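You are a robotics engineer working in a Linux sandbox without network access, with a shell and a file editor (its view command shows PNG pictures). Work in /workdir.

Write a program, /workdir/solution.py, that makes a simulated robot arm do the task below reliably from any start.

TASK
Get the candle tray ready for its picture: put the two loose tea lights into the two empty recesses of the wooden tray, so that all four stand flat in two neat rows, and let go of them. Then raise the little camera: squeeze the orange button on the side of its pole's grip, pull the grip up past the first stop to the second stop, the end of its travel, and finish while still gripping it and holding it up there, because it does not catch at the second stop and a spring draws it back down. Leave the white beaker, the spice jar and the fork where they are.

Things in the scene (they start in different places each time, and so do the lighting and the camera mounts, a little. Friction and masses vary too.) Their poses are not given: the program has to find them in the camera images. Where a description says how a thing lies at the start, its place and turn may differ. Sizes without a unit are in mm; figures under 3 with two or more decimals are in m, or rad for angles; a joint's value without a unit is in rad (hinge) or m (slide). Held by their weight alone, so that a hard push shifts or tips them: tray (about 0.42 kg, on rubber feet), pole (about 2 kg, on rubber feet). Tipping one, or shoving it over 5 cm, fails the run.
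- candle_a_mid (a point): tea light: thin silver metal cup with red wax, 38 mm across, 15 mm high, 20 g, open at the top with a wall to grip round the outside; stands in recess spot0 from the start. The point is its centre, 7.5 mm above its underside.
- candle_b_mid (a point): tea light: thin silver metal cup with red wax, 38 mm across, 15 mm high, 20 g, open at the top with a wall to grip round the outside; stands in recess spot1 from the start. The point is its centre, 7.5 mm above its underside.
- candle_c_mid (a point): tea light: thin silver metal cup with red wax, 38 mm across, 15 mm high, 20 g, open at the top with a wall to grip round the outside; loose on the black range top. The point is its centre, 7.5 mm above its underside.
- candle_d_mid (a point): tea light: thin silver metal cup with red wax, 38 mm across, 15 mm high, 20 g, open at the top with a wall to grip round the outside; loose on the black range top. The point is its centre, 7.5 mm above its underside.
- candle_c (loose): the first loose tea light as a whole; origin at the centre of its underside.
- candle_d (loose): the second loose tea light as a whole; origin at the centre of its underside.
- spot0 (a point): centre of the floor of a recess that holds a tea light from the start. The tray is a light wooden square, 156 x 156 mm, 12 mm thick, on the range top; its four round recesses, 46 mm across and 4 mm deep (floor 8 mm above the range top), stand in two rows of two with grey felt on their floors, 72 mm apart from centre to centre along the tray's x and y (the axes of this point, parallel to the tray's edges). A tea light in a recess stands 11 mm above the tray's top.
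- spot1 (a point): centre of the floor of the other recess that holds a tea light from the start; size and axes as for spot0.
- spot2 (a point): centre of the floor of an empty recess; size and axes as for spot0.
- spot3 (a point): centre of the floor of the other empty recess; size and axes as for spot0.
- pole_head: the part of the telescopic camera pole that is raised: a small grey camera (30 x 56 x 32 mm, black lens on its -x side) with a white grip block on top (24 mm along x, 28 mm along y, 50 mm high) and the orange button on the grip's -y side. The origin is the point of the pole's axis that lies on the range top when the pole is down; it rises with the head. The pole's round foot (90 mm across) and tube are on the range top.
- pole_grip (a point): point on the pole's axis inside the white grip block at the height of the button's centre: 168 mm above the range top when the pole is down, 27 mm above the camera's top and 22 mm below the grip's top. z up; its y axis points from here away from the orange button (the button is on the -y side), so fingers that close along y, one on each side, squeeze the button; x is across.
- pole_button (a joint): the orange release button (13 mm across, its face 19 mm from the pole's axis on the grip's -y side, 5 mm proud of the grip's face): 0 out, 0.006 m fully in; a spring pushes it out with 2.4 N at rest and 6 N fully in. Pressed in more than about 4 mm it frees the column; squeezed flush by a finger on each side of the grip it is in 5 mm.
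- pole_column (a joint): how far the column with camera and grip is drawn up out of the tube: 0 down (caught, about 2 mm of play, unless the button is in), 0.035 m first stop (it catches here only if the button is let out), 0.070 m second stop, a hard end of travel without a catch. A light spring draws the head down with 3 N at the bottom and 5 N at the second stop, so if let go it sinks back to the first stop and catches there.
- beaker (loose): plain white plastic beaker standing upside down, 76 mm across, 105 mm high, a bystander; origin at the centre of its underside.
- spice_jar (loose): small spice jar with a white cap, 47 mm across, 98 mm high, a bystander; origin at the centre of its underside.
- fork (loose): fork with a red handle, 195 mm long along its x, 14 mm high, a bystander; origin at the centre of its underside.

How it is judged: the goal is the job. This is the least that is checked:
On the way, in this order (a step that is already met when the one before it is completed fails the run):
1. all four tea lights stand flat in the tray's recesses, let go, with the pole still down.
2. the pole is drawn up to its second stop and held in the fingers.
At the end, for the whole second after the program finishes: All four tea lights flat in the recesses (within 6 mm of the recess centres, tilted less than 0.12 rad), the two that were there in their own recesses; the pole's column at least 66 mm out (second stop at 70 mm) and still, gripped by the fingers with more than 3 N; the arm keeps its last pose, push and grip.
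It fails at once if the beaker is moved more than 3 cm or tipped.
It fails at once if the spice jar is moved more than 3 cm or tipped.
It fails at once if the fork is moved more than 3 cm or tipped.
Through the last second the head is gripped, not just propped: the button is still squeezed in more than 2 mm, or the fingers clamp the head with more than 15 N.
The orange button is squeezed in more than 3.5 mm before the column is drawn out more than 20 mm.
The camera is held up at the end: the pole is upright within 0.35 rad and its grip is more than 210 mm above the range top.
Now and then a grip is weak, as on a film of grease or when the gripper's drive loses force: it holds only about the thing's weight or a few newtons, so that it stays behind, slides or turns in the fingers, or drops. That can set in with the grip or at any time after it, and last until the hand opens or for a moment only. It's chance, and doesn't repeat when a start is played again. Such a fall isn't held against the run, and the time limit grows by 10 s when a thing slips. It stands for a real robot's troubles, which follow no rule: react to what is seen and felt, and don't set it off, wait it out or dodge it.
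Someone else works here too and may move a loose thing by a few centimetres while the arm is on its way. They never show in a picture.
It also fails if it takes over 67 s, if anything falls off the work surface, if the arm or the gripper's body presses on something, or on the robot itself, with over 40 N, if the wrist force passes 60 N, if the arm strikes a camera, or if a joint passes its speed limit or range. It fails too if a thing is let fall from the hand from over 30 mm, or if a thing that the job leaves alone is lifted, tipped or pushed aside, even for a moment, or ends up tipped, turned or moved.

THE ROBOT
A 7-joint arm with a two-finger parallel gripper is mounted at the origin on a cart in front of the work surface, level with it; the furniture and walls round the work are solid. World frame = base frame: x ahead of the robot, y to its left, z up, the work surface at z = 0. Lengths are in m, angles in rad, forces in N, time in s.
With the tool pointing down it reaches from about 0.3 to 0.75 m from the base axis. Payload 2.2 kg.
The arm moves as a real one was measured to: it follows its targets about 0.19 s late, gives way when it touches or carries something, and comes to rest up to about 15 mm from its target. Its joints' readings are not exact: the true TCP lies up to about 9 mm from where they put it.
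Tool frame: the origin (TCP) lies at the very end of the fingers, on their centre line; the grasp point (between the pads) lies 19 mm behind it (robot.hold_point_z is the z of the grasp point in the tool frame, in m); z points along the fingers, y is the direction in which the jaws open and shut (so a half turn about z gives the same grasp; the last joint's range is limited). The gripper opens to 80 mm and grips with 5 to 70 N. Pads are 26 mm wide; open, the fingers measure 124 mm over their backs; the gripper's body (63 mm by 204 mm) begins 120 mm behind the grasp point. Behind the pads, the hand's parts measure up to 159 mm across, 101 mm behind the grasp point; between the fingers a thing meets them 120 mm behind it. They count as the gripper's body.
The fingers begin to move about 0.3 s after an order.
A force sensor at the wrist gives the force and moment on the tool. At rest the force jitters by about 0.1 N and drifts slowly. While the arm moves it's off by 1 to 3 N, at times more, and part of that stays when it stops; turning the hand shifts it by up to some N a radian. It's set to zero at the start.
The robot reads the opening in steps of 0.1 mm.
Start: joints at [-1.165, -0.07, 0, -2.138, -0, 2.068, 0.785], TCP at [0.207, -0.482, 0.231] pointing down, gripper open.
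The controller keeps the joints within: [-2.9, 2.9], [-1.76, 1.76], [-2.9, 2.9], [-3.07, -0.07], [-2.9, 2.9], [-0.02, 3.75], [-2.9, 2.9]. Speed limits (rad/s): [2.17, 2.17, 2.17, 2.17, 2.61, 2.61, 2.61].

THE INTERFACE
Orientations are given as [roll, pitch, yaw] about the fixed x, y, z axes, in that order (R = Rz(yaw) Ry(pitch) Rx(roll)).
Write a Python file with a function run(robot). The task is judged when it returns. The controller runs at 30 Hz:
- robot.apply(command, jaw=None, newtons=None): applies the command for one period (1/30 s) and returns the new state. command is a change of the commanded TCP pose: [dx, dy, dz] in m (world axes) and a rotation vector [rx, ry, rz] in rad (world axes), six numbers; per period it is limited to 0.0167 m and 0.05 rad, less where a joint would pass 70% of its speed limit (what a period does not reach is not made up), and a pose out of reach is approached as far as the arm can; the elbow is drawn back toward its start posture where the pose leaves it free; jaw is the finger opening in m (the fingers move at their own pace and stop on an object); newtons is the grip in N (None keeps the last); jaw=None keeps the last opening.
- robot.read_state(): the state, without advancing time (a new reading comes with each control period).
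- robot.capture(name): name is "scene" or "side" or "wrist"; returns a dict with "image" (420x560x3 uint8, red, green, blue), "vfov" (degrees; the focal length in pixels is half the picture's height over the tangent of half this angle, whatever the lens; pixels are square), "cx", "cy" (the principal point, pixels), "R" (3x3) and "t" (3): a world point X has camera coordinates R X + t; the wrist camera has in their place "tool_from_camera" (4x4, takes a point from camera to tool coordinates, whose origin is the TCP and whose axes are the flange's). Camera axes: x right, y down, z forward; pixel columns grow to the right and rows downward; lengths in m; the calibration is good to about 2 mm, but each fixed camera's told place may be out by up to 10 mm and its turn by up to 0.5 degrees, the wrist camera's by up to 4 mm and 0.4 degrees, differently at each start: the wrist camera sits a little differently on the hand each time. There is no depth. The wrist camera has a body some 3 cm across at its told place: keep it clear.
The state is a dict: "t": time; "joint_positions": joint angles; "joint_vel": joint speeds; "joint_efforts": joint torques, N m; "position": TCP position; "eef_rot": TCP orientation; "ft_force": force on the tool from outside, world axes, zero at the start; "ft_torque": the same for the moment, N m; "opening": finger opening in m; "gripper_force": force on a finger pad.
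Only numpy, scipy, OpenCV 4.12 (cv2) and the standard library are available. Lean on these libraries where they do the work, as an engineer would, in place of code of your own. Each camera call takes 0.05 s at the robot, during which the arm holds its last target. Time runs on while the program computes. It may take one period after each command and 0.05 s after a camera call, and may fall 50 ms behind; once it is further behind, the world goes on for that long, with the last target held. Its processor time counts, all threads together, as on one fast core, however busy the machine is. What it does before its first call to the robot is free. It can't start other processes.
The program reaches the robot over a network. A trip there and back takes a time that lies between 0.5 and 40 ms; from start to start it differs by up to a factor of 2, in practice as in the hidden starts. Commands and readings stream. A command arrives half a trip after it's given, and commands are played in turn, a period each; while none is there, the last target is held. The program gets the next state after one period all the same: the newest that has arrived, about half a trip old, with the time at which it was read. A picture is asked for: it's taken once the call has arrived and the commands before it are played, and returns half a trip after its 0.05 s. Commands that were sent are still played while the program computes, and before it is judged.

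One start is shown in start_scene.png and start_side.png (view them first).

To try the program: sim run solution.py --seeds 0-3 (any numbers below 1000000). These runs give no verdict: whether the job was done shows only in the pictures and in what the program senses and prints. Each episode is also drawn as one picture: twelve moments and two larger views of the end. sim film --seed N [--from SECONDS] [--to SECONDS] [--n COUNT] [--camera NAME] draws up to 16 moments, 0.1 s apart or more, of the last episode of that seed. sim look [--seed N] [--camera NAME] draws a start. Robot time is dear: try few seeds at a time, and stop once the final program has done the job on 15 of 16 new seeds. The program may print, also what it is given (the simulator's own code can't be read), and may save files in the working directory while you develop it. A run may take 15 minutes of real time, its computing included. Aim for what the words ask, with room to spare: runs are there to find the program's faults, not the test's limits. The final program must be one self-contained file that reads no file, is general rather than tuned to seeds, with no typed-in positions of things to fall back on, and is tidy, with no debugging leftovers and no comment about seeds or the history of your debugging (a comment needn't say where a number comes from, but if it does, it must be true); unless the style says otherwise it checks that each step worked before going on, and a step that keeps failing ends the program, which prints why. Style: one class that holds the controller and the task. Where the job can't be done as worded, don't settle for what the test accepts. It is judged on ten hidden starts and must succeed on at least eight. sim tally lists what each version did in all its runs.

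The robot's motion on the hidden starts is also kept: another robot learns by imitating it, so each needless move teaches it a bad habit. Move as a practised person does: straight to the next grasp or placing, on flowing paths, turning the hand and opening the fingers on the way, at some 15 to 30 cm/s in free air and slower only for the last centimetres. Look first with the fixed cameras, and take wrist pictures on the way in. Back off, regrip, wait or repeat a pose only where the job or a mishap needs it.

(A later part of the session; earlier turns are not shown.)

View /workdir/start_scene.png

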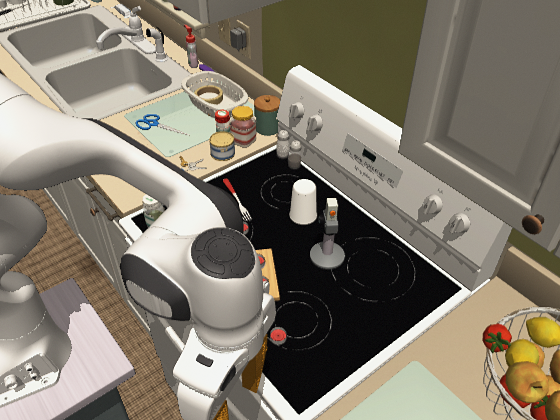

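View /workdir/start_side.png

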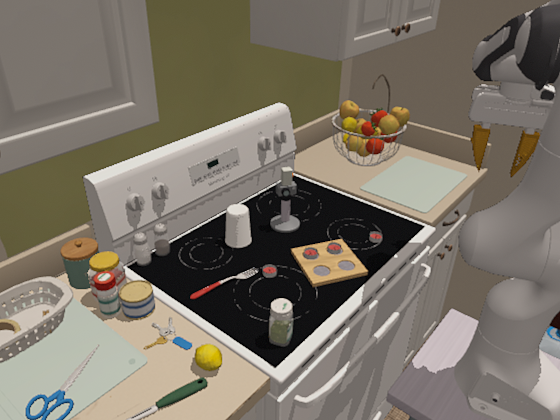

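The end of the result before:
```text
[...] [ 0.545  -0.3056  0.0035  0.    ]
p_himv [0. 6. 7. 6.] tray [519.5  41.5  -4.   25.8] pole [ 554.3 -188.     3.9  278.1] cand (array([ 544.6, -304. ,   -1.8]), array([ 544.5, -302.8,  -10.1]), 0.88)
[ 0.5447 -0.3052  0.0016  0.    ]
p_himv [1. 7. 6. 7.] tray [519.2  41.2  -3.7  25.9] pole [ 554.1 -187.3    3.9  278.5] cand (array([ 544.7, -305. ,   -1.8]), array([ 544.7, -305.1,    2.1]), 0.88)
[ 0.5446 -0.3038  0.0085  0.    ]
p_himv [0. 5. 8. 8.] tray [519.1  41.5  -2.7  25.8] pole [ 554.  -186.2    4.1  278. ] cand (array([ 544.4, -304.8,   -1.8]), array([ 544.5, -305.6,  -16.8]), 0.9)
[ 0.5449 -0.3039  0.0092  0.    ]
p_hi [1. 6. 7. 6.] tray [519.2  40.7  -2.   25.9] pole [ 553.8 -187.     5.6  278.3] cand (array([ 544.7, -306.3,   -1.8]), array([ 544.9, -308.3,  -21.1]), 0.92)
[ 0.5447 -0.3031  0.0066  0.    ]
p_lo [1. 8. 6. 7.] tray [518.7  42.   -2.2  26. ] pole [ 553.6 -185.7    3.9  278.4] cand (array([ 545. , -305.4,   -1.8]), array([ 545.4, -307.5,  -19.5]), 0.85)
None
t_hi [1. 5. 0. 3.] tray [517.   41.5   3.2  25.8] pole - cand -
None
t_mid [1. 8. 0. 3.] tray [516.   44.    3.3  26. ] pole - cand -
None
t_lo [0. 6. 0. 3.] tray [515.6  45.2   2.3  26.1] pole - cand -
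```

```bash
cd /workdir; python3 - <<'E'
s=open('solution.py').read()
def rep(a,b):
    global s
    assert s.count(a)==1,a
    s=s.replace(a,b)
rep("self.ring(0.037, 0.006), self.ring(0.02, 0.006, 6)","self.ring(0.040, 0.004, 16), self.ring(0.02, 0.006, 6)")
rep("self.ring(0.054, 0, 10, 2.0)","self.ring(0.055, 0.003, 14, 2.7)")
open('solution.py','w').write(s)
E
OMP_NUM_THREADS=1 python3 dev/off.py; sim run dev/rec.py --seeds 1 | tee /tmp/o; python3 dev/show.py $(grep -o 'key [0-9a-f]*' /tmp/o | cut -c5-)
```

```text
data/start_00.pkl 0.29 [1.449  1.6597 0.9861] [3, 0] 2 290.0 [0.81 0.81 1.7  1.8  2.82 2.84 1.95 1.98 2.77 1.81 1.85]
data/start_01.pkl 0.25 [ 2.0168 -2.1003  1.8933] [2, 3] 2 300.0 [0.57 0.57 1.99 2.   2.87 2.93 1.9  1.92 2.86 1.85 1.59]
data/start_02.pkl 0.24 [ 2.9125 -1.8573 -0.6344] [2, 3] 2 300.0 [0.67 0.7  1.99 2.   2.19 2.21 1.85 1.86 2.79 1.97 1.62]
data/start_03.pkl 0.27 [-0.3386 -1.0948  1.8019] [3, 0] 2 310.0 [0.54 0.54 2.   2.   2.63 2.71 1.84 1.86 2.9  1.94 1.68]
data/start_04.pkl 0.27 [-3.1591 -2.08   -1.5276] [2, 3] 2 310.0 [0.7  0.72 1.82 1.84 2.75 2.81 1.91 1.97 2.83 1.89 1.59]
data/start_05.pkl 0.25 [-1.0961 -1.086  -2.8278] [3, 2] 2 310.0 [0.71 0.72 1.95 1.95 2.98 3.   1.95 1.98 2.73 1.84 1.45]
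data/start_06.pkl 0.26 [ 0.0194 -2.2165  3.1446] [2, 3] 2 300.0 [0.5  0.5  1.92 1.95 2.91 2.91 1.93 1.97 2.89 1.84 1.68]
data/start_07.pkl 0.26 [-0.0161 -0.107   0.8913] [3, 0] 2 310.0 [0.67 0.69 1.93 1.93 2.98 3.   1.92 1.98 2.87 1.39 1.59]
data/start_08.pkl 0.24 [ 2.0302  1.5674 -1.926 ] [2, 3] 2 280.0 [0.82 0.83 1.87 1.87 2.96 2.99 1.89 1.9  2.63 1.88 1.57]
data/start_09.pkl 0.25 [-0.5349 -2.8245  1.2612] [3, 0] 2 330.0 [0.7  0.7  1.66 1.71 2.92 2.94 1.85 1.86 2.73 1.82 1.15]
data/start_10.pkl 0.25 [1.2922 0.1117 0.8693] [3, 0] 2 310.0 [0.69 0.71 2.   2.   2.9  2.9  1.8  1.8  2.76 1.88 1.39]
data/start_11.pkl 0.25 [ 2.8431 -2.6168 -1.2353] [3, 0] 2 290.0 [0.61 0.61 1.95 1.95 2.95 2.97 1.6  1.6  2.87 1.23 1.44]
seed 1: ran (22.12 s, 0.32 s of it while the program computed)
  peaks (forces smoothed over 0.04 s; joint_speed as a share of its limit): {'wrist_N': 10.94, 'joint_speed': 0.29}
  printed:
    Trying again: no grasp of the tea light: the fingers closed to 35 mm
    Trying again: no grasp of the tea light: the fingers closed to 35 mm
    Trying again: no grasp of the tea light: the fingers closed to 35 mm
    Trying again: no grasp of the tea light: the fingers closed to 35 mm
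    Trying again: no grasp of the tea light: the fingers closed to 35 mm
    Stopped: the tea lights keep failing; last time no grasp of the tea light: the fingers closed to 35 mm
    key be375b2c t 20.8083
seed 1 drawn, picture: /workdir/pics/film_14_1.png
1 run
 0.00- 0.00 pic 2 survey        [ 206.9 -481.5  229.8] None 
 0.00- 0.00 pic 2 plan_path     [ 206.9 -481.5  229.8] len 0.49 top 0.23 end [ 534.  -294.4    5.   -76.8] 
 1.95- 1.95 pic 3 track_tray    [ 444.7 -333.9  155.9] False 
 1.95- 1.95 pic 3 track_pole    [ 444.7 -333.9  155.9] False 
 1.95- 1.95 pic 3 track_candle  [ 444.7 -333.9  155.9] True [ 544.8 -303.9    0.     0. ]
 2.35- 2.35 pic 4 track_tray    [ 509.2 -306.5  111.3] False 
 2.35- 2.35 pic 4 track_pole    [ 509.2 -306.5  111.3] False 
 2.35- 2.35 pic 4 track_candle  [ 509.2 -306.5  111.3] True [ 544.8 -301.9    0.     0. ]
 2.58- 2.58 pic 5 track_tray    [ 530.6 -300.9   78.5] False 
 2.58- 2.58 pic 5 track_pole    [ 530.6 -300.9   78.5] False 
 2.58- 2.58 pic 5 track_candle  [ 530.6 -300.9   78.5] True [ 544.8 -300.2   -2.6    0. ]
 2.88- 2.88 pic 6 track_tray    [ 541.2 -303.2   50.7] False 
 2.88- 2.88 pic 6 track_pole    [ 541.2 -303.2   50.7] False 
 2.88- 2.88 pic 6 track_candle  [ 541.2 -303.2   50.7] True [ 544.5 -299.1   -1.9    0. ]
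 3.19- 3.19 pic 7 track_tray    [ 544.7 -301.3   28.7] False 
 3.19- 3.19 pic 7 track_pole    [ 544.7 -301.3   28.7] False 
 3.19- 3.19 pic 7 track_candle  [ 544.7 -301.3   28.7] True [ 544.4 -298.7   -1.2    0. ]
 0.00- 3.83 pic 7 approach      [ 545.3 -301.2    4.5] None 
 3.83- 4.56 pic 7 close_hand    [ 547.1 -301.1    4. ] 34.74999999999999 
 4.56- 5.12 pic 7 open_hand     [ 545.4 -303.9    3.8] None 
 0.00- 5.12 pic 7 pick          [ 545.4 -303.9    3.8] no grasp of the tea light: the fingers closed to 35 mm 
 5.12- 5.12 pic 7 plan_path     [ 545.4 -303.9    3.8] len 0.84 top 0.25 end [432.9 221.9   5.   38.3] 
 7.83- 7.83 pic 8 track_tray    [494.7 138.5 152.9] True [515.6  44.    4.8  25.6]
 7.83- 7.83 pic 8 track_pole    [494.7 138.5 152.9] False 
 7.83- 7.83 pic 8 track_candle  [494.7 138.5 152.9] True [447.7 219.8   4.8   0. ]
 8.16- 8.16 pic 9 track_pole    [461.5 183.3 120.9] False 
 8.16- 8.16 pic 9 track_candle  [461.5 183.3 120.9] True [446.3 221.7   4.8   0. ]
 8.53- 8.53 pic10 track_pole    [445.1 211.6  84.6] False 
 8.53- 8.53 pic10 track_candle  [445.1 211.6  84.6] True [443.3 222.5  -2.5   0. ]
 8.87- 8.87 pic11 track_pole    [443.1 219.6  48.9] False 
 8.87- 8.87 pic11 track_candle  [443.1 219.6  48.9] True [442.4 223.   -3.    0. ]
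 9.13- 9.13 pic12 track_pole    [442.4 220.3  27.5] False 
 9.13- 9.13 pic12 track_candle  [442.4 220.3  27.5] True [441.9 223.4  -1.7   0. ]
 5.12- 9.70 pic12 approach      [441.1 222.6   4.3] None 
 9.70-10.43 pic12 close_hand    [443.9 221.6   3.2] 34.74999999999999 
10.43-11.00 pic12 open_hand     [445.  221.1   3.3] None 
 5.12-11.00 pic12 pick          [445.  221.1   3.3] no grasp of the tea light: the fingers closed to 35 mm 
11.00-11.37 pic13 find_lost_candles [444.4 222.5   3.2] None 
11.37-11.37 pic13 plan_path     [444.4 222.5   3.2] len 0.01 top 0.01 end [446.9 223.5   9.8  38.3] 
11.63-11.63 pic14 track_pole    [444.1 222.8   3.1] False 
11.63-11.63 pic14 track_candle  [444.1 222.8   3.1] True [443.1 221.5  -1.2   0. ]
11.37-12.27 pic14 approach      [444.  222.8   2.7] None 
12.27-13.00 pic14 close_hand    [443.8 222.1   2.7] 34.888999999999996 
13.00-13.57 pic14 open_hand     [438.1 229.1   2.8] None 
11.37-13.57 pic14 pick          [438.1 229.1   2.8] no grasp of the tea light: the fingers closed to 35 mm 
13.57-13.93 pic15 find_lost_candles [437.  229.8   2.9] None 
13.93-13.93 pic15 plan_path     [437.  229.8   2.9] len 0.01 top 0.01 end [445.9 224.2   9.8  38.3] 
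14.21-14.21 pic16 track_pole    [438.7 226.4   2.8] False 
14.21-14.21 pic16 track_candle  [438.7 226.4   2.8] True [442.6 221.8  -1.    0. ]
13.93-15.41 pic16 approach      [440.2 222.7   2.5] None 
15.41-16.14 pic16 close_hand    [446.4 211.    2.7] 34.74999999999999 
16.14-16.71 pic16 open_hand     [446.3 211.1   2.7] None 
13.93-16.71 pic16 pick          [446.3 211.1   2.7] no grasp of the tea light: the fingers closed to 35 mm 
16.71-17.07 pic17 find_lost_candles [445.7 212.1   2.6] None 
17.07-17.07 pic17 plan_path     [445.7 212.1   2.6] len 0.23 top 0.12 end [452.1 215.1   9.8  38.3] 
17.61-17.61 pic18 track_pole    [439.4 219.4  26.3] False 
17.61-17.61 pic18 track_candle  [439.4 219.4  26.3] True [449.3 212.7  -0.7   0. ]
17.07-19.51 pic18 approach      [447.6 212.2   4.4] None 
19.51-20.24 pic18 close_hand    [449.9 213.1   4.5] 34.74999999999999 
20.24-20.81 pic18 open_hand     [449.9 213.1   4.5] None 
17.07-20.81 pic18 pick          [449.9 213.1   4.5] no grasp of the tea light: the fingers closed to 35 mm
```

```bash
cd /workdir; python3 dev/show.py be375b2c 0 5.4 2;  python3 dev/show.py be375b2c 15 16.5 1
```

View /workdir/pics/film_14_1.png

```text
 0.55 ref [ 207.5 -481.1  229.6  -66.8] pos [ 206.9 -481.5  229.8] miss [0. 0. 0. 0. 0. 0.] bias [0. 0. 0.] F [-0.  -0.   0.3] 80.5 0.0
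 0.62 ref [ 210.8 -479.2  228.6  -66.8] pos [ 206.9 -481.5  229.8] miss [ 0.4  0.2 -0.1 -2.7 -1.2  0. ] bias [ 0.1  0.1 -0. ] F [ 0.  -0.1  0.1] 80.5 0.0
 0.68 ref [ 216.7 -475.8  226.9  -66.8] pos [ 206.8 -481.4  229.7] miss [ 0.5  0.3 -0.1 -2.7 -1.2 -0. ] bias [ 0.2  0.1 -0.1] F [ 0.2  0.3 -0.1] 80.5 0.0
 0.75 ref [ 225.2 -471.   224.5  -66.8] pos [ 207.2 -480.9  229.4] miss [ 0.5  0.1 -0.  -3.  -1.3 -0.2] bias [ 0.3  0.1 -0.1] F [-0.6  0.1 -0.5] 80.5 0.0
 0.82 ref [ 236.3 -464.6  221.2  -67. ] pos [ 209.  -479.3  228.5] miss [ 0.2 -0.5  0.4 -4.2 -1.9 -2.3] bias [ 0.3  0.1 -0. ] F [-1.2 -0.2 -0.1] 80.5 0.0
 0.88 ref [ 250.1 -456.8  217.3  -67.2] pos [ 213.2 -476.   227.1] miss [ 1.1 -0.7  0.5 -6.3 -3.1 -3.9] bias [ 0.4  0.  -0. ] F [-1.6 -0.5  0.1] 80.2 0.0
 0.95 ref [ 265.8 -447.8  212.7  -67.6] pos [ 220.7 -471.1  225. ] miss [ 1.7 -1.2  0.4 -8.8 -4.9 -4.4] bias [ 0.5 -0.1  0. ] F [-1.1 -0.6  0.2] 80.1 0.0
 1.02 ref [ 281.5 -438.8  208.2  -68.1] pos [ 231.8 -464.9  222.2] miss [ 1.4 -1.6  0.2 -9.3 -6.2 -4.2] bias [ 0.5 -0.1  0. ] F [-1.1 -1.3  0.9] 80.1 0.0
 1.08 ref [ 297.2 -429.8  203.6  -68.6] pos [ 245.8 -457.1  218.8] miss [ 0.5 -1.9 -0.1 -8.  -7.1 -3.7] bias [ 0.5 -0.2  0. ] F [-2.  -0.2  0.8] 79.6 0.0
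 1.15 ref [ 312.9 -420.8  199.1  -69.2] pos [ 261.8 -447.9  214.7] miss [-0.4 -2.3 -0.5 -6.2 -7.7 -4. ] bias [ 0.5 -0.3  0. ] F [-1.8 -1.  -1.4] 75.2 0.0
 1.22 ref [ 328.7 -411.8  194.5  -69.9] pos [ 278.7 -438.   210.3] miss [-1.3 -2.9 -0.7 -4.3 -8.1 -5.2] bias [ 0.5 -0.4 -0. ] F [-0.2  0.1 -0.3] 69.2 0.0
 1.28 ref [ 344.4 -402.8  189.9  -70.6] pos [ 295.5 -427.9  205.6] miss [-2.5 -4.  -0.7 -2.8 -8.2 -6.3] bias [ 0.4 -0.5 -0. ] F [0.5 0.8 0.5] 63.0 0.0
 1.35 ref [ 360.1 -393.9  185.4  -71.3] pos [ 311.7 -418.   201. ] miss [-3.3 -5.1 -0.6 -1.7 -8.  -7. ] bias [ 0.3 -0.7 -0. ] F [0.  0.  0.6] 60.7 0.0
 1.42 ref [ 375.8 -384.9  180.8  -72. ] pos [ 327.5 -408.4  196.4] miss [-3.6 -5.9 -0.5 -1.  -7.3 -6.9] bias [ 0.2 -0.9 -0. ] F [ 1.2 -0.1  0. ] 60.2 0.0
 1.48 ref [ 391.5 -375.9  176.2  -72.7] pos [ 342.6 -398.8  191.5] miss [-3.3 -6.4 -0.4 -0.6 -6.  -6.2] bias [ 0.  -1.1 -0.1] F [0.8 0.4 0.7] 60.0 0.0
 1.55 ref [ 407.2 -367.   171.4  -73.4] pos [ 357.1 -389.1  186.3] miss [-2.4 -7.1  0.1 -0.5 -4.3 -5.1] bias [-0.  -1.3 -0.1] F [-0.1  0.6  0.3] 60.0 0.0
 1.62 ref [ 422.7 -358.1  166.2  -74.1] pos [ 371.4 -379.1  181.1] miss [-1.  -8.   0.8 -1.  -2.4 -3.6] bias [-0.1 -1.6 -0. ] F [-1.3  1.8 -1.3] 60.0 0.0
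 1.68 ref [ 438.1 -349.2  160.5  -74.7] pos [ 385.9 -369.1  176.1] miss [ 0.4 -9.   1.4 -2.4 -0.4 -2. ] bias [-0.1 -1.9 -0. ] F [-0.8  0.2  0. ] 60.0 0.0
 1.75 ref [ 453.3 -340.6  154.   -75.3] pos [ 400.7 -359.5  171.5] miss [ 1.4 -9.9  1.5 -4.3  1.9 -0.4] bias [-0.  -2.2  0. ] F [-0.8  0.6 -0.5] 60.0 0.0
 1.82 ref [ 468.2 -332.1  146.4  -75.8] pos [ 415.4 -350.5  166.8] miss [  2.2 -10.2   1.2  -5.4   3.5   0.6] bias [ 0.1 -2.6  0. ] F [0.1 1.2 0.9] 60.0 0.0
 1.88 ref [ 482.1 -324.1  137.9  -76.2] pos [ 430.1 -342.   161.7] miss [  3.  -10.1   0.8  -5.    3.9   0.9] bias [ 0.2 -3.   0. ] F [-0.9  1.1  1.8] 60.0 0.0
 2.02 ref [ 496.4 -318.   127.9  -76.5] pos [ 458.5 -326.1  149.2] miss [ 4.5 -8.9 -0.1 -2.6  3.2  0.4] bias [ 0.4 -3.5  0.1] F [ 0.7  0.7 -0.4] 60.0 0.0
 2.08 ref [ 509.  -313.6  117.3  -76.7] pos [ 469.4 -319.6  142.5] miss [ 6.7 -7.9 -1.  -3.   1.9 -2.5] bias [ 0.9 -4.1  0. ] F [ 1.5  1.8 -0.1] 60.0 0.0
 2.15 ref [ 519.3 -310.4  106.6  -76.7] pos [ 478.7 -315.4  136. ] miss [ 9.  -6.5 -2.  -4.1  0.3 -4. ] bias [ 1.6 -4.6 -0.1] F [-0.1  1.7 -0.1] 60.0 0.0
 2.22 ref [ 527.1 -308.    95.8  -76.8] pos [ 488.5 -312.3  129. ] miss [ 4.4 -7.7  1.3 -3.1 -0.4 -0.5] bias [ 2.  -5.1 -0. ] F [ 0.6  0.2 -0.4] 60.0 0.0
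 2.28 ref [ 532.9 -306.2   85.5  -76.8] pos [ 498.9 -309.5  120.9] miss [ 5.4 -6.2  0.7 -1.6 -0.3  0.4] bias [ 2.3 -5.6 -0. ] F [1.2 0.5 1.7] 60.0 0.0
 2.42 ref [ 537.  -304.8   75.8  -76.8] pos [ 518.1 -303.6  100.7] miss [ 7.  -4.9 -1.7 -2.3  1.1  0.3] bias [ 3.2 -6.2 -0.1] F [ 1.  -0.5  0.5] 60.0 0.0
 2.48 ref [ 539.9 -303.6   66.8  -76.8] pos [ 524.2 -301.4   90.9] miss [ 6.8 -5.2 -1.9 -5.2  0.2  0.2] bias [ 4.5 -7.1 -0.2] F [ 1.1  0.8 -1. ] 60.0 0.0
 2.62 ref [ 541.8 -302.8   58.5  -76.8] pos [ 532.5 -301.2   74.7] miss [ 6.6 -5.2 -1.7 -8.1 -1.3  0.5] bias [ 5.7 -8.1 -0.4] F [0.8 0.3 1.3] 60.0 0.0
 2.68 ref [ 543.1 -302.    50.6  -76.8] pos [ 535.4 -301.8   67.6] miss [ 3.6 -2.9  3.  -8.5 -2.   2.3] bias [ 6.  -8.5  0. ] F [ 0.4 -0.5  0.2] 60.0 0.0
 2.75 ref [ 543.9 -301.4   43.4  -76.8] pos [ 537.6 -302.3   61.8] miss [ 3.8 -1.4  0.5 -9.  -2.9  2.7] bias [ 6.6 -8.6  0.1] F [ 0.2 -0.3  0.9] 60.0 0.0
 2.82 ref [ 544.2 -301.    37.   -76.8] pos [ 539.6 -302.9   56.4] miss [ 2.8 -0.3  1.6 -8.2 -2.6  3.1] bias [ 7.2 -8.5  0.2] F [-0.4 -0.5  1.1] 60.0 0.0
 2.95 ref [ 544.4 -300.6   31.4  -76.8] pos [ 542.4 -303.    44.8] miss [ 1.4  1.3  1.3 -5.  -1.   3.3] bias [ 7.3 -8.2  0.4] F [-0.7 -0.3 -0.1] 60.0 0.0
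 3.02 ref [ 544.4 -300.3   26.4  -76.8] pos [ 543.2 -302.3   39.6] miss [ 1.1  1.4  0.  -4.4 -1.3  2.9] bias [ 7.4 -7.9  0.4] F [ 0.1  0.1 -0.5] 60.0 0.0
 3.08 ref [ 544.5 -300.    22.   -76.8] pos [ 543.9 -301.8   35.2] miss [ 0.7  1.1 -0.8 -4.3 -1.9  2.5] bias [ 7.6 -7.8  0.2] F [ 0.  -0.1 -0.4] 60.0 0.0
 3.23 ref [ 544.5 -299.8   18.1  -76.8] pos [ 544.9 -301.2   26.7] miss [ 0.2  0.7  1.5 -3.8 -1.7  2.2] bias [ 7.6 -7.7  0.4] F [ 0.7  0.1 -0.5] 60.0 0.0
 3.29 ref [ 544.5 -299.5   14.7  -76.8] pos [ 545.2 -300.9   23.2] miss [-0.6  0.9  0.1 -1.9 -1.1  1.4] bias [ 7.4 -7.5  0.4] F [ 0.5  0.7 -0.8] 60.0 0.0
 3.36 ref [ 544.5 -299.3   11.7  -76.8] pos [ 545.2 -300.6   20.4] miss [-0.7  0.8 -1.  -1.7 -1.6  1. ] bias [ 7.2 -7.4  0.2] F [-0.8  0.3 -0.3] 60.0 0.0
 3.42 ref [ 544.4 -299.2    9.   -76.8] pos [ 545.4 -300.7   18. ] miss [-0.8  0.8 -0.1 -1.1 -1.7  0.6] bias [ 7.1 -7.2  0.1] F [0.6 0.5 0.3] 60.0 0.0
 3.49 ref [ 544.4 -299.1    6.5  -76.8] pos [ 545.5 -300.9   15.6] miss [-1.   1.1  0.6  0.  -1.5  0.3] bias [ 6.9 -7.1  0.3] F [ 0.1 -0.2 -0.3] 60.0 0.0
 3.56 ref [ 544.4 -299.     4.4  -76.8] pos [ 545.6 -301.1   13.2] miss [-1.1  1.5 -0.3  1.3 -1.3  0. ] bias [ 6.8 -6.8  0.3] F [-0.1 -0.1 -0.2] 60.0 0.0
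 3.62 ref [ 544.4 -298.9    3.7  -76.8] pos [ 545.6 -301.2   10.6] miss [-1.2  1.9 -0.8  2.4 -1.4 -0.4] bias [ 6.5 -6.4  0.1] F [ 0.2 -0.1 -0.5] 60.0 0.0
 3.69 ref [ 544.4 -298.9    3.7  -76.8] pos [ 545.6 -301.2    8.2] miss [-1.2  2.1 -0.9  3.4 -1.7 -0.8] bias [ 6.4 -6.1 -0.1] F [-0.4 -0.2 -0.4] 60.0 0.0
 3.76 ref [ 544.4 -298.8    3.8  -76.8] pos [ 545.4 -301.2    6. ] miss [-1.1  2.2 -0.9  4.2 -2.2 -1.3] bias [ 6.2 -5.7 -0.2] F [ 0.3  0.1 -0.6] 60.0 0.0
 3.83 ref [ 544.4 -298.8    3.8  -76.8] pos [ 545.3 -301.2    4.5] miss [-0.9  2.2 -1.1  5.  -3.  -1.8] bias [ 6.1 -5.4 -0.4] F [ 0.   0.2 -0.4] 60.0 0.1
 3.89 ref [ 544.4 -298.8    3.8  -76.8] pos [ 545.4 -301.2    4. ] miss [-0.9  2.3 -0.4  5.9 -3.4 -2.3] bias [ 6.  -5.  -0.4] F [-0.9  0.5  2.4] 60.0 1.2
 3.96 ref [ 544.4 -298.8    3.8  -76.8] pos [ 545.5 -301.2    4. ] miss [-1.   2.4 -0.3  6.9 -3.6 -2.9] bias [ 5.8 -4.6 -0.4] F [-1.1  0.7  2.7] 60.0 1.4
 4.03 ref [ 544.4 -298.8    3.8  -76.8] pos [ 545.5 -301.3    4. ] miss [-1.   2.5 -0.2  7.8 -4.  -3.3] bias [ 5.6 -4.2 -0.4] F [-1.5  0.6  3.3] 60.0 1.6
 4.09 ref [ 544.4 -298.8    3.8  -76.8] pos [ 545.5 -301.3    3.9] miss [-1.1  2.5 -0.2  8.5 -4.4 -3.7] bias [ 5.4 -3.9 -0.5] F [-1.2  1.1  3.5] 60.0 1.8
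 4.16 ref [ 544.4 -298.8    3.8  -76.8] pos [ 545.5 -301.3    3.9] miss [-1.1  2.5 -0.1  9.2 -4.7 -4.1] bias [ 5.3 -3.5 -0.5] F [-0.7  1.2  3.8] 59.6 1.9
 4.22 ref [ 544.4 -298.8    3.8  -76.8] pos [ 546.9 -301.1    4.2] miss [-1.6  2.4 -0.2  9.9 -3.3 -4.2] bias [ 5.  -3.1 -0.5] F [1.1 0.2 0.8] 55.3 0.5
 4.29 ref [ 544.4 -298.8    3.8  -76.8] pos [ 547.3 -300.9    4.2] miss [-2.9  2.1 -0.5 10.7 -0.4 -4.3] bias [ 4.7 -2.9 -0.6] F [0.4 0.4 0.6] 49.2 0.4
 4.36 ref [ 544.4 -298.8    3.8  -76.8] pos [ 547.3 -300.9    4.2] miss [-2.9  2.1 -0.4 10.8 -0.4 -3.2] bias [ 4.7 -2.9 -0.6] F [0.6 0.4 1. ] 42.7 0.4
 4.42 ref [ 544.4 -298.8    3.8  -76.8] pos [ 547.2 -301.1    4.1] miss [-2.8  2.2 -0.4 10.3 -0.3 -1.1] bias [ 4.7 -2.9 -0.6] F [ 0.5 -0.1  1.4] 36.0 3.2
 4.49 ref [ 544.4 -298.8    3.8  -76.8] pos [ 547.2 -301.1    4. ] miss [-2.7  2.3 -0.3  9.9 -0.1  0.9] bias [ 4.7 -2.9 -0.6] F [-0.   0.7  2.3] 34.7 15.2
 4.56 ref [ 544.4 -298.8    3.8  -76.8] pos [ 547.1 -301.1    4. ] miss [-2.7  2.3 -0.3  9.5  0.   2.4] bias [ 4.7 -2.9 -0.6] F [-0.3  0.7  3.8] 34.7 15.3
 4.62 ref [ 544.4 -298.8    3.8  -76.8] pos [ 547.1 -301.1    4. ] miss [-2.7  2.3 -0.2  9.5  0.   3.5] bias [ 4.7 -2.9 -0.6] F [-0.2  0.5  3.7] 34.7 15.3
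 4.69 ref [ 544.4 -298.8    3.8  -76.8] pos [ 547.2 -301.1    4. ] miss [-2.7  2.3 -0.2  9.5 -0.   4.5] bias [ 4.7 -2.9 -0.6] F [-0.4  0.4  3.6] 34.7 15.3
 4.76 ref [ 544.4 -298.8    3.8  -76.8] pos [ 547.2 -301.1    4. ] miss [-2.7  2.3 -0.2  9.7 -0.1  5.4] bias [ 4.7 -2.9 -0.6] F [-0.1  0.4  3.7] 34.7 15.4
 4.83 ref [ 544.4 -298.8    3.8  -76.8] pos [ 547.2 -301.1    4. ] miss [-2.7  2.3 -0.2  9.8 -0.2  6.3] bias [ 4.7 -2.9 -0.6] F [-0.2  0.8  3.7] 34.7 15.4
 4.89 ref [ 544.4 -298.8    3.8  -76.8] pos [ 547.2 -301.1    4. ] miss [-2.7  2.3 -0.2  9.9 -0.3  7.2] bias [ 4.7 -2.9 -0.6] F [-0.2  0.7  3.4] 35.2 8.0
 4.96 ref [ 544.4 -298.8    3.8  -76.8] pos [ 546.9 -301.5    3.9] miss [-2.7  2.4 -0.2 10.2 -0.5  8. ] bias [ 4.7 -2.9 -0.6] F [-2.2 -0.   2.7] 39.5 1.4
 5.03 ref [ 544.4 -298.8    3.8  -76.8] pos [ 546.3 -302.4    3.8] miss [-2.2  3.1 -0.1 11.4 -1.4  8.9] bias [ 4.7 -2.9 -0.6] F [-2.7  0.3  4.1] 45.6 2.0
 5.09 ref [ 544.4 -298.8    3.8  -76.8] pos [ 545.7 -303.4    3.8] miss [-1.6  4.1 -0.  12.5 -2.1 10.3] bias [ 4.7 -2.9 -0.6] F [-3.7  0.6  5.3] 52.0 2.6
 5.16 ref [ 544.4 -298.8    4.5  -76.8] pos [ 545.2 -304.4    3.8] miss [-1.   5.1  0.  13.5 -2.7 11.8] bias [ 4.7 -2.9 -0.6] F [-3.6  0.5  5.3] 57.7 2.6
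 5.22 ref [ 544.4 -298.8    8.4  -76.8] pos [ 545.  -304.7    3.8] miss [-0.7  5.8 -0.1 13.9 -2.9 13.4] bias [ 4.5 -1.2 -0.6] F [-3.4  0.9  5.2] 59.4 2.5
 5.29 ref [ 544.4 -298.8   15.4  -76.8] pos [ 545.1 -304.7    3.9] miss [-0.6  5.9 -0.1 13.9 -2.9 14.5] bias [ 4.4 -0.  -0.6] F [-3.3  0.2  4.1] 59.8 2.1
 5.36 ref [ 544.5 -298.7   25.5  -76.6] pos [ 545.5 -304.4    4.4] miss [-0.8  5.8 -0.4 13.5 -2.2 14.5] bias [ 4.3  0.9 -0.6] F [-0.3 -0.5  0.5] 59.9 0.3
15.01 ref [438.7 220.2  -0.3  38.3] pos [439.8 223.4   2.5] miss [-1.5 -3.4 -3.  -3.   3.9 -1. ] bias [ -4.6 -12.1  -7.7] F [-1.7  6.4  8.1] 59.9 4.1
15.04 ref [439.2 220.4   0.2  38.3] pos [439.9 223.4   2.5] miss [-1.1 -3.2 -2.7 -2.9  3.9 -1. ] bias [ -4.6 -12.3  -7.9] F [-1.6  6.7  8.4] 59.9 4.2
15.07 ref [439.9 220.7   1.   38.3] pos [439.8 223.4   2.5] miss [-1.  -3.1 -2.5 -2.8  4.  -1.2] bias [ -4.7 -12.5  -8. ] F [-1.7  6.9  8.7] 59.9 4.3
15.11 ref [440.4 220.9   1.5  38.3] pos [439.8 223.4   2.4] miss [-1.  -3.1 -2.6 -2.8  4.1 -1.3] bias [ -4.7 -12.8  -8.2] F [-1.8  6.6  8.7] 59.9 4.5
15.14 ref [440.4 220.9   1.5  38.3] pos [439.9 223.4   2.4] miss [-1.  -3.2 -2.6 -2.8  4.2 -1.4] bias [ -4.8 -13.   -8.4] F [-1.9  6.8  8.9] 59.9 4.5
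15.18 ref [440.4 220.8   1.5  38.3] pos [439.9 223.4   2.5] miss [-1.1 -3.2 -2.7 -2.7  4.3 -1.5] bias [ -4.9 -13.2  -8.6] F [-2.1  6.7  8.5] 59.9 4.2
15.21 ref [440.4 220.8   1.5  38.3] pos [439.9 223.3   2.5] miss [-1.1 -3.2 -2.7 -2.7  4.4 -1.6] bias [ -5.  -13.5  -8.8] F [-2.3  6.3  8.2] 59.9 4.1
15.24 ref [440.3 220.8   1.5  38.3] pos [440.  223.2   2.5] miss [-1.2 -3.1 -2.8 -2.6  4.5 -1.6] bias [ -5.1 -13.7  -9. ] F [-2.1  6.7  8.3] 59.9 4.2
15.28 ref [440.8 221.    2.   38.3] pos [440.  223.    2.5] miss [-1.1 -2.9 -2.6 -2.5  4.6 -1.6] bias [ -5.2 -14.   -9.2] F [-2.6  6.9  8.3] 59.9 4.3
15.31 ref [441.6 221.4   2.8  38.3] pos [440.1 222.9   2.5] miss [-0.5 -2.6 -1.9 -2.5  4.6 -1.6] bias [ -5.2 -14.1  -9.3] F [-2.3  6.9  8.5] 59.9 4.4
15.34 ref [442.3 221.6   3.6  38.3] pos [440.1 222.8   2.5] miss [ 0.  -2.2 -1.2 -2.4  4.5 -1.6] bias [ -5.1 -14.2  -9.3] F [-2.2  6.7  8.5] 59.9 4.4
15.38 ref [442.7 221.8   4.   38.3] pos [440.2 222.7   2.5] miss [ 0.3 -1.9 -1.  -2.4  4.5 -1.6] bias [ -5.  -14.3  -9.3] F [-2.4  6.6  8.7] 59.9 4.4
15.41 ref [442.7 221.8   4.   38.3] pos [440.2 222.7   2.5] miss [ 0.2 -1.9 -1.  -2.5  4.5 -1.5] bias [ -4.9 -14.4  -9.3] F [-2.4  6.7  8.7] 59.9 4.4
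15.44 ref [442.7 221.8   4.   38.3] pos [440.2 222.6   2.5] miss [ 0.2 -1.8 -1.  -2.6  4.4 -1.5] bias [ -4.9 -14.5  -9.4] F [-2.3  6.3  8.6] 59.9 4.1
15.47 ref [442.7 221.8   4.   38.3] pos [440.4 222.5   2.5] miss [ 0.1 -1.8 -1.  -2.7  4.5 -1.5] bias [ -4.9 -14.7  -9.5] F [-2.5  6.   8.1] 59.9 4.0
15.51 ref [442.7 221.8   4.   38.3] pos [440.5 222.2   2.5] miss [ 0.2 -1.5 -0.9 -2.6  4.6 -1.4] bias [ -4.9 -14.8  -9.5] F [-2.4  6.6  8.1] 59.9 4.1
15.54 ref [442.7 221.8   4.   38.3] pos [440.6 221.9   2.5] miss [ 0.7 -1.  -0.2 -2.4  4.6 -1.2] bias [ -4.9 -14.8  -9.5] F [-2.6  6.1  8. ] 59.9 4.1
15.57 ref [442.7 221.8   4.   38.3] pos [440.8 221.6   2.5] miss [ 1.2 -0.4  0.6 -2.3  4.7 -1. ] bias [ -4.7 -14.8  -9.4] F [-2.7  6.1  8.1] 59.9 4.1
15.61 ref [442.7 221.8   4.   38.3] pos [440.9 221.3   2.5] miss [ 1.6  0.2  1.2 -2.2  4.8 -0.8] bias [ -4.5 -14.7  -9.2] F [-2.6  6.2  8. ] 59.9 4.1
15.64 ref [442.7 221.8   4.   38.3] pos [441.  221.1   2.5] miss [ 1.7  0.5  1.5 -2.1  4.8 -0.5] bias [ -4.3 -14.5  -9. ] F [-2.9  6.1  8.1] 59.9 4.1
15.68 ref [442.7 221.8   4.   38.3] pos [441.1 220.9   2.5] miss [ 1.6  0.8  1.5 -2.   4.8 -0.3] bias [ -4.1 -14.4  -8.8] F [-2.8  6.1  8.3] 59.9 4.2
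15.71 ref [442.7 221.8   4.   38.3] pos [441.2 220.8   2.5] miss [ 1.5  0.9  1.5 -2.   4.8 -0.2] bias [ -4.  -14.3  -8.7] F [-3.1  6.4  8.1] 59.9 4.2
15.74 ref [442.7 221.8   4.   38.3] pos [441.2 220.7   2.5] miss [ 1.5  1.   1.5 -2.1  4.8 -0. ] bias [ -3.9 -14.2  -8.6] F [-2.2  5.7  8. ] 59.6 4.1
15.78 ref [442.7 221.8   4.   38.3] pos [441.4 220.4   2.5] miss [ 1.4  1.1  1.5 -2.1  4.8  0. ] bias [ -3.8 -14.1  -8.5] F [0.  3.9 6.7] 57.8 3.7
15.81 ref [442.7 221.8   4.   38.3] pos [442.  219.4   2.6] miss [ 1.2  1.5  1.5 -1.9  4.9  0.3] bias [ -3.8 -14.   -8.4] F [1.3 3.9 5.7] 55.3 3.1
15.84 ref [442.7 221.8   4.   38.3] pos [442.9 218.1   2.7] miss [ 0.7  2.4  1.4 -1.5  5.3  1. ] bias [ -3.8 -13.7  -8.3] F [1.2 3.3 4.7] 52.3 2.4
15.88 ref [442.7 221.8   4.   38.3] pos [443.7 216.7   2.8] miss [-0.2  3.7  1.3 -1.   6.   1.7] bias [ -3.8 -13.7  -8.3] F [1.4 2.8 4.3] 49.2 2.2
15.91 ref [442.7 221.8   4.   38.3] pos [444.3 215.3   2.7] miss [-1.   5.1  1.2 -0.5  6.4  2.4] bias [ -3.8 -13.7  -8.3] F [1.8 2.6 4.2] 45.9 2.3
15.94 ref [442.7 221.8   4.   38.3] pos [445.  214.    2.7] miss [-1.7  6.5  1.3  0.1  6.7  3.2] bias [ -3.8 -13.7  -8.3] F [2.4 1.5 4.9] 42.7 2.3
15.97 ref [442.7 221.8   4.   38.3] pos [445.5 212.8   2.7] miss [-2.3  7.8  1.3  0.7  6.9  4.1] bias [ -3.8 -13.7  -8.3] F [1.7 1.  5.1] 39.3 2.5
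16.01 ref [442.7 221.8   4.   38.3] pos [446.  211.8   2.7] miss [-2.9  9.   1.3  1.3  7.1  5. ] bias [ -3.8 -13.7  -8.3] F [1.5 0.5 5.4] 36.0 5.4
16.04 ref [442.7 221.8   4.   38.3] pos [446.4 211.    2.7] miss [-3.4 10.   1.3  1.7  7.3  6. ] bias [ -3.8 -13.7  -8.3] F [0.4 2.7 5. ] 34.7 17.4
16.07 ref [442.7 221.8   4.   38.3] pos [446.5 210.8   2.7] miss [-3.8 10.9  1.3  2.1  7.5  6.7] bias [ -3.8 -13.7  -8.3] F [0.1 2.9 5.5] 34.7 17.6
16.11 ref [442.7 221.8   4.   38.3] pos [446.4 210.9   2.7] miss [-3.8 11.   1.3  2.2  7.5  6.8] bias [ -3.8 -13.7  -8.3] F [0.4 1.4 5.7] 34.7 17.6
16.14 ref [442.7 221.8   4.   38.3] pos [446.4 211.    2.7] miss [-3.8 10.9  1.3  2.2  7.5  6.5] bias [ -3.8 -13.7  -8.3] F [0.5 1.8 5.6] 34.7 17.6
16.18 ref [442.7 221.8   4.   38.3] pos [446.4 211.    2.7] miss [-3.7 10.8  1.3  2.2  7.5  6.4] bias [ -3.8 -13.7  -8.3] F [0.7 1.5 5.8] 34.7 17.6
16.21 ref [442.7 221.8   4.   38.3] pos [446.4 211.    2.7] miss [-3.7 10.8  1.3  2.2  7.5  6.4] bias [ -3.8 -13.7  -8.3] F [0.6 1.6 5.6] 34.7 17.6
16.24 ref [442.7 221.8   4.   38.3] pos [446.4 211.    2.7] miss [-3.7 10.8  1.3  2.2  7.5  6.4] bias [ -3.8 -13.7  -8.3] F [0.4 1.8 6. ] 34.7 17.6
16.27 ref [442.7 221.8   4.   38.3] pos [446.4 211.    2.7] miss [-3.7 10.8  1.3  2.2  7.5  6.4] bias [ -3.8 -13.7  -8.3] F [0.7 1.6 5.9] 34.7 17.6
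16.31 ref [442.7 221.8   4.   38.3] pos [446.4 211.    2.7] miss [-3.7 10.8  1.3  2.2  7.5  6.4] bias [ -3.8 -13.7  -8.3] F [0.6 1.7 5.8] 34.7 17.6
16.34 ref [442.7 221.8   4.   38.3] pos [446.4 211.    2.7] miss [-3.7 10.8  1.3  2.2  7.5  6.4] bias [ -3.8 -13.7  -8.3] F [0.8 1.7 5.6] 34.7 17.6
16.38 ref [442.7 221.8   4.   38.3] pos [446.4 211.    2.7] miss [-3.7 10.8  1.3  2.2  7.5  6.4] bias [ -3.8 -13.7  -8.3] F [0.7 1.7 6.1] 34.7 17.6
16.41 ref [442.7 221.8   4.   38.3] pos [446.4 211.    2.7] miss [-3.7 10.8  1.3  2.2  7.5  6.4] bias [ -3.8 -13.7  -8.3] F [0.5 1.7 6. ] 34.7 17.6
16.44 ref [442.7 221.8   4.   38.3] pos [446.4 211.    2.7] miss [-3.7 10.8  1.3  2.2  7.5  6.4] bias [ -3.8 -13.7  -8.3] F [0.7 1.8 5.7] 34.7 17.6
16.48 ref [442.7 221.8   4.   38.3] pos [446.4 211.    2.7] miss [-3.7 10.8  1.3  2.2  7.5  6.4] bias [ -3.8 -13.7  -8.3] F [0.5 1.9 5.7] 35.2 9.8
```

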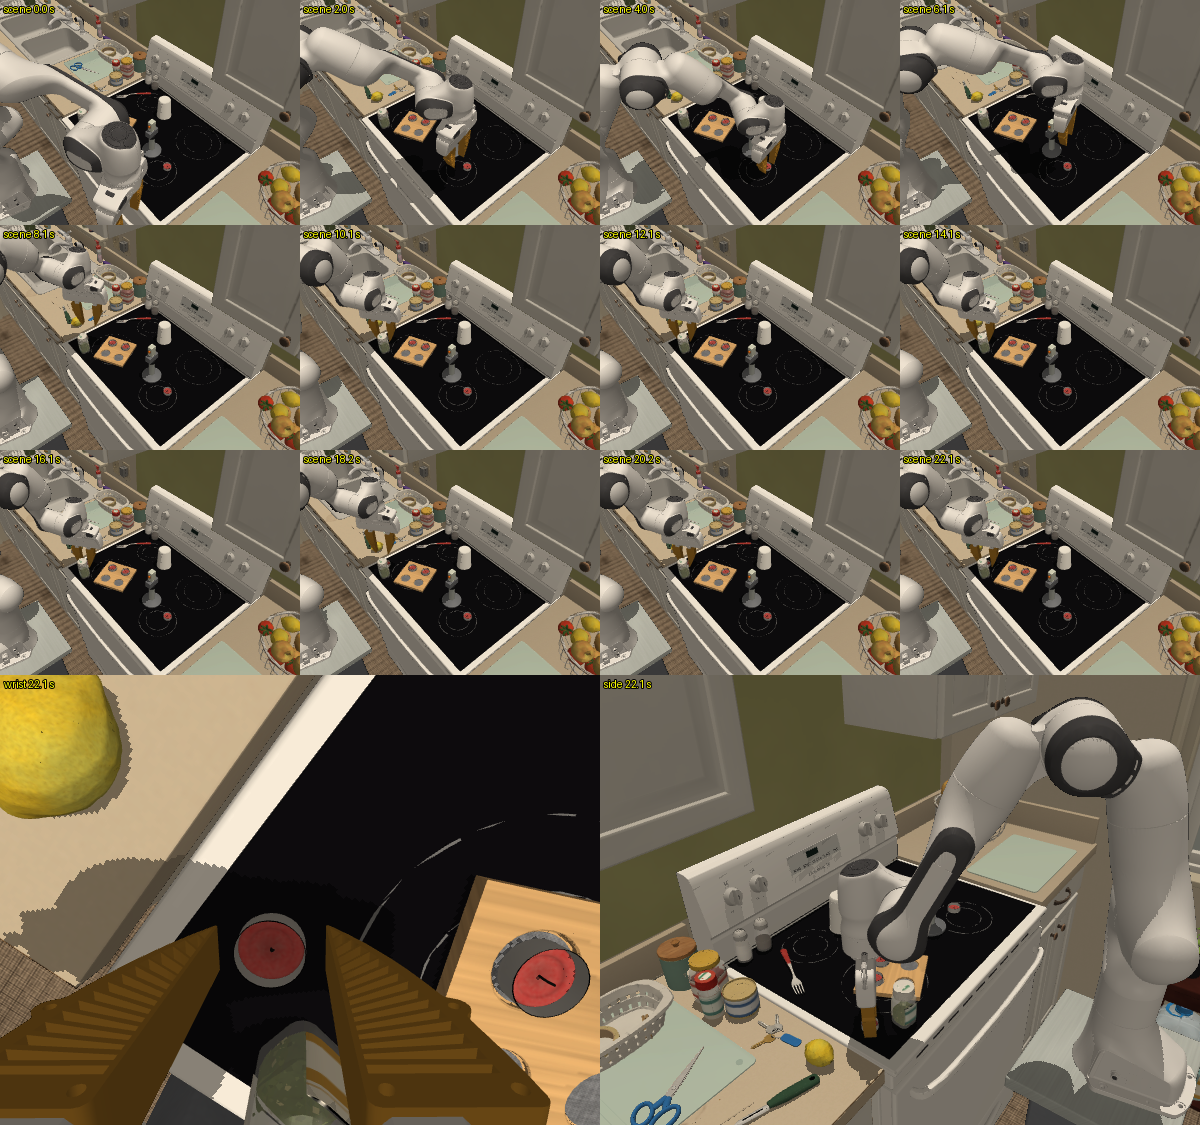

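```bash
cd /workdir; cat > dev/dyn.py <<'E'
import pickle,numpy as np,cv2,sys
from scipy.spatial.transform import Rotation as Ro
np.set_printoptions(precision=3,suppress=True,linewidth=200)
DH=[(0,.333,0),(0,0,-1),(0,.316,1),(.0825,0,1),(-.0825,.384,-1),(0,0,1),(.088,0,1)]
def fk(q,L=.107+.205):
    T=np.eye(4);ax=[];o=[]
    for (a,d,al),t in zip(DH,q):
        ca,sa=np.cos(al*np.pi/2),np.sin(al*np.pi/2);c,s=np.cos(t),np.sin(t)
        T=T@np.array([[c,-s,0,a],[s*ca,c*ca,-sa,-sa*d],[s*sa,c*sa,ca,ca*d],[0,0,0,1]]);ax.append(T[:3,2]);o.append(T[:3,3])
    p=T[:3,3]+L*T[:3,2];ax=np.array(ax)
    return p,T[:3,:3],np.vstack([np.cross(ax,p-np.array(o)).T,ax.T])
def load(key):
    D=pickle.load(open(f'data/run_{key}.pkl','rb'));L=D['log'];s0=D['pics'][0]['s']
    p=np.array(s0['position']);R=Ro.from_euler('xyz',s0['eef_rot']);rows=[]
    for l in L:
        p=p+l['cmd'][:3];R=Ro.from_rotvec(l['cmd'][3:])*R;s=l['s']
        rows.append((s['t'],p,R,s))
    return rows
if __name__=='__main__':
    rows=load(sys.argv[1]);s=rows[0][3];p,R,J=fk(s['joint_positions']);print(p,s['position'])
    T=np.array([r[0] for r in rows]);Q=np.array([r[3]['joint_positions'] for r in rows]);V=np.array([r[3]['joint_vel'] for r in rows])
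    E=[]
    for t,p,R,s in rows:
        q=np.array(s['joint_positions']);qd=q.copy();p0,R0,_=fk(q);Rm=Ro.from_euler('xyz',s['eef_rot'])
        pt=p0+p-s['position'];Rt=R*Rm.inv()*Ro.from_matrix(R0)
        for _ in range(3):
            a,b,J=fk(qd);qd+=np.linalg.pinv(J)@np.r_[pt-a,(Rt*Ro.from_matrix(b).inv()).as_rotvec()]
        E.append(qd-q)
    E=np.array(E);F=np.array([np.linalg.norm(r[3]['ft_force']) for r in rows]);ok=F<3
    print(Q.min(0),Q.max(0))
    A=np.gradient(V,T,axis=0);im=np.full((7*230,1800,3),255,np.uint8)
    for j in range(7):
        X=np.c_[V[:,j],np.tanh(V[:,j]/.004),A[:,j],np.ones(len(T))];c=np.linalg.lstsq(X[ok],E[ok,j],rcond=None)[0]
        print(j,c*1e3,(E[:,j]-X@c)[ok].std()*1e3)
        for y,col,k in((E[:,j]-c[0]*V[:,j]-c[2]*A[:,j],(0,0,255),5000),(V[:,j],(255,0,0),500),(T*0,(0,0,0),1)):
            cv2.polylines(im,[np.c_[T*1800/T[-1],j*230+115-np.clip(y*k,-110,110)].astype(np.int32)],False,col)
    cv2.imwrite('pics/dyn.png',im)
E
python3 dev/dyn.py be375b2c
```

View /workdir/pics/dyn.png

```text
[ 0.207 -0.481  0.23 ] [ 0.207 -0.481  0.23 ]
[-1.165 -0.069 -0.    -2.428 -0.131  1.994  0.429] [ 0.433  0.532  0.381 -1.855  0.008  2.678  1.693]
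0 [153.462   3.209   9.709  -7.321] 7.376148745747232
1 [191.148  21.323  26.629  -0.573] 12.310354015349146
2 [169.408   8.348   8.585  12.584] 6.965202616237359
3 [292.01    0.576  27.266   4.193] 11.551181995260402
4 [225.835  19.58    7.517  -3.661] 11.965340718472143
5 [217.69    9.271  19.462   6.188] 11.008474292111497
6 [199.698  24.913  10.233  -1.607] 13.395070899477894
```

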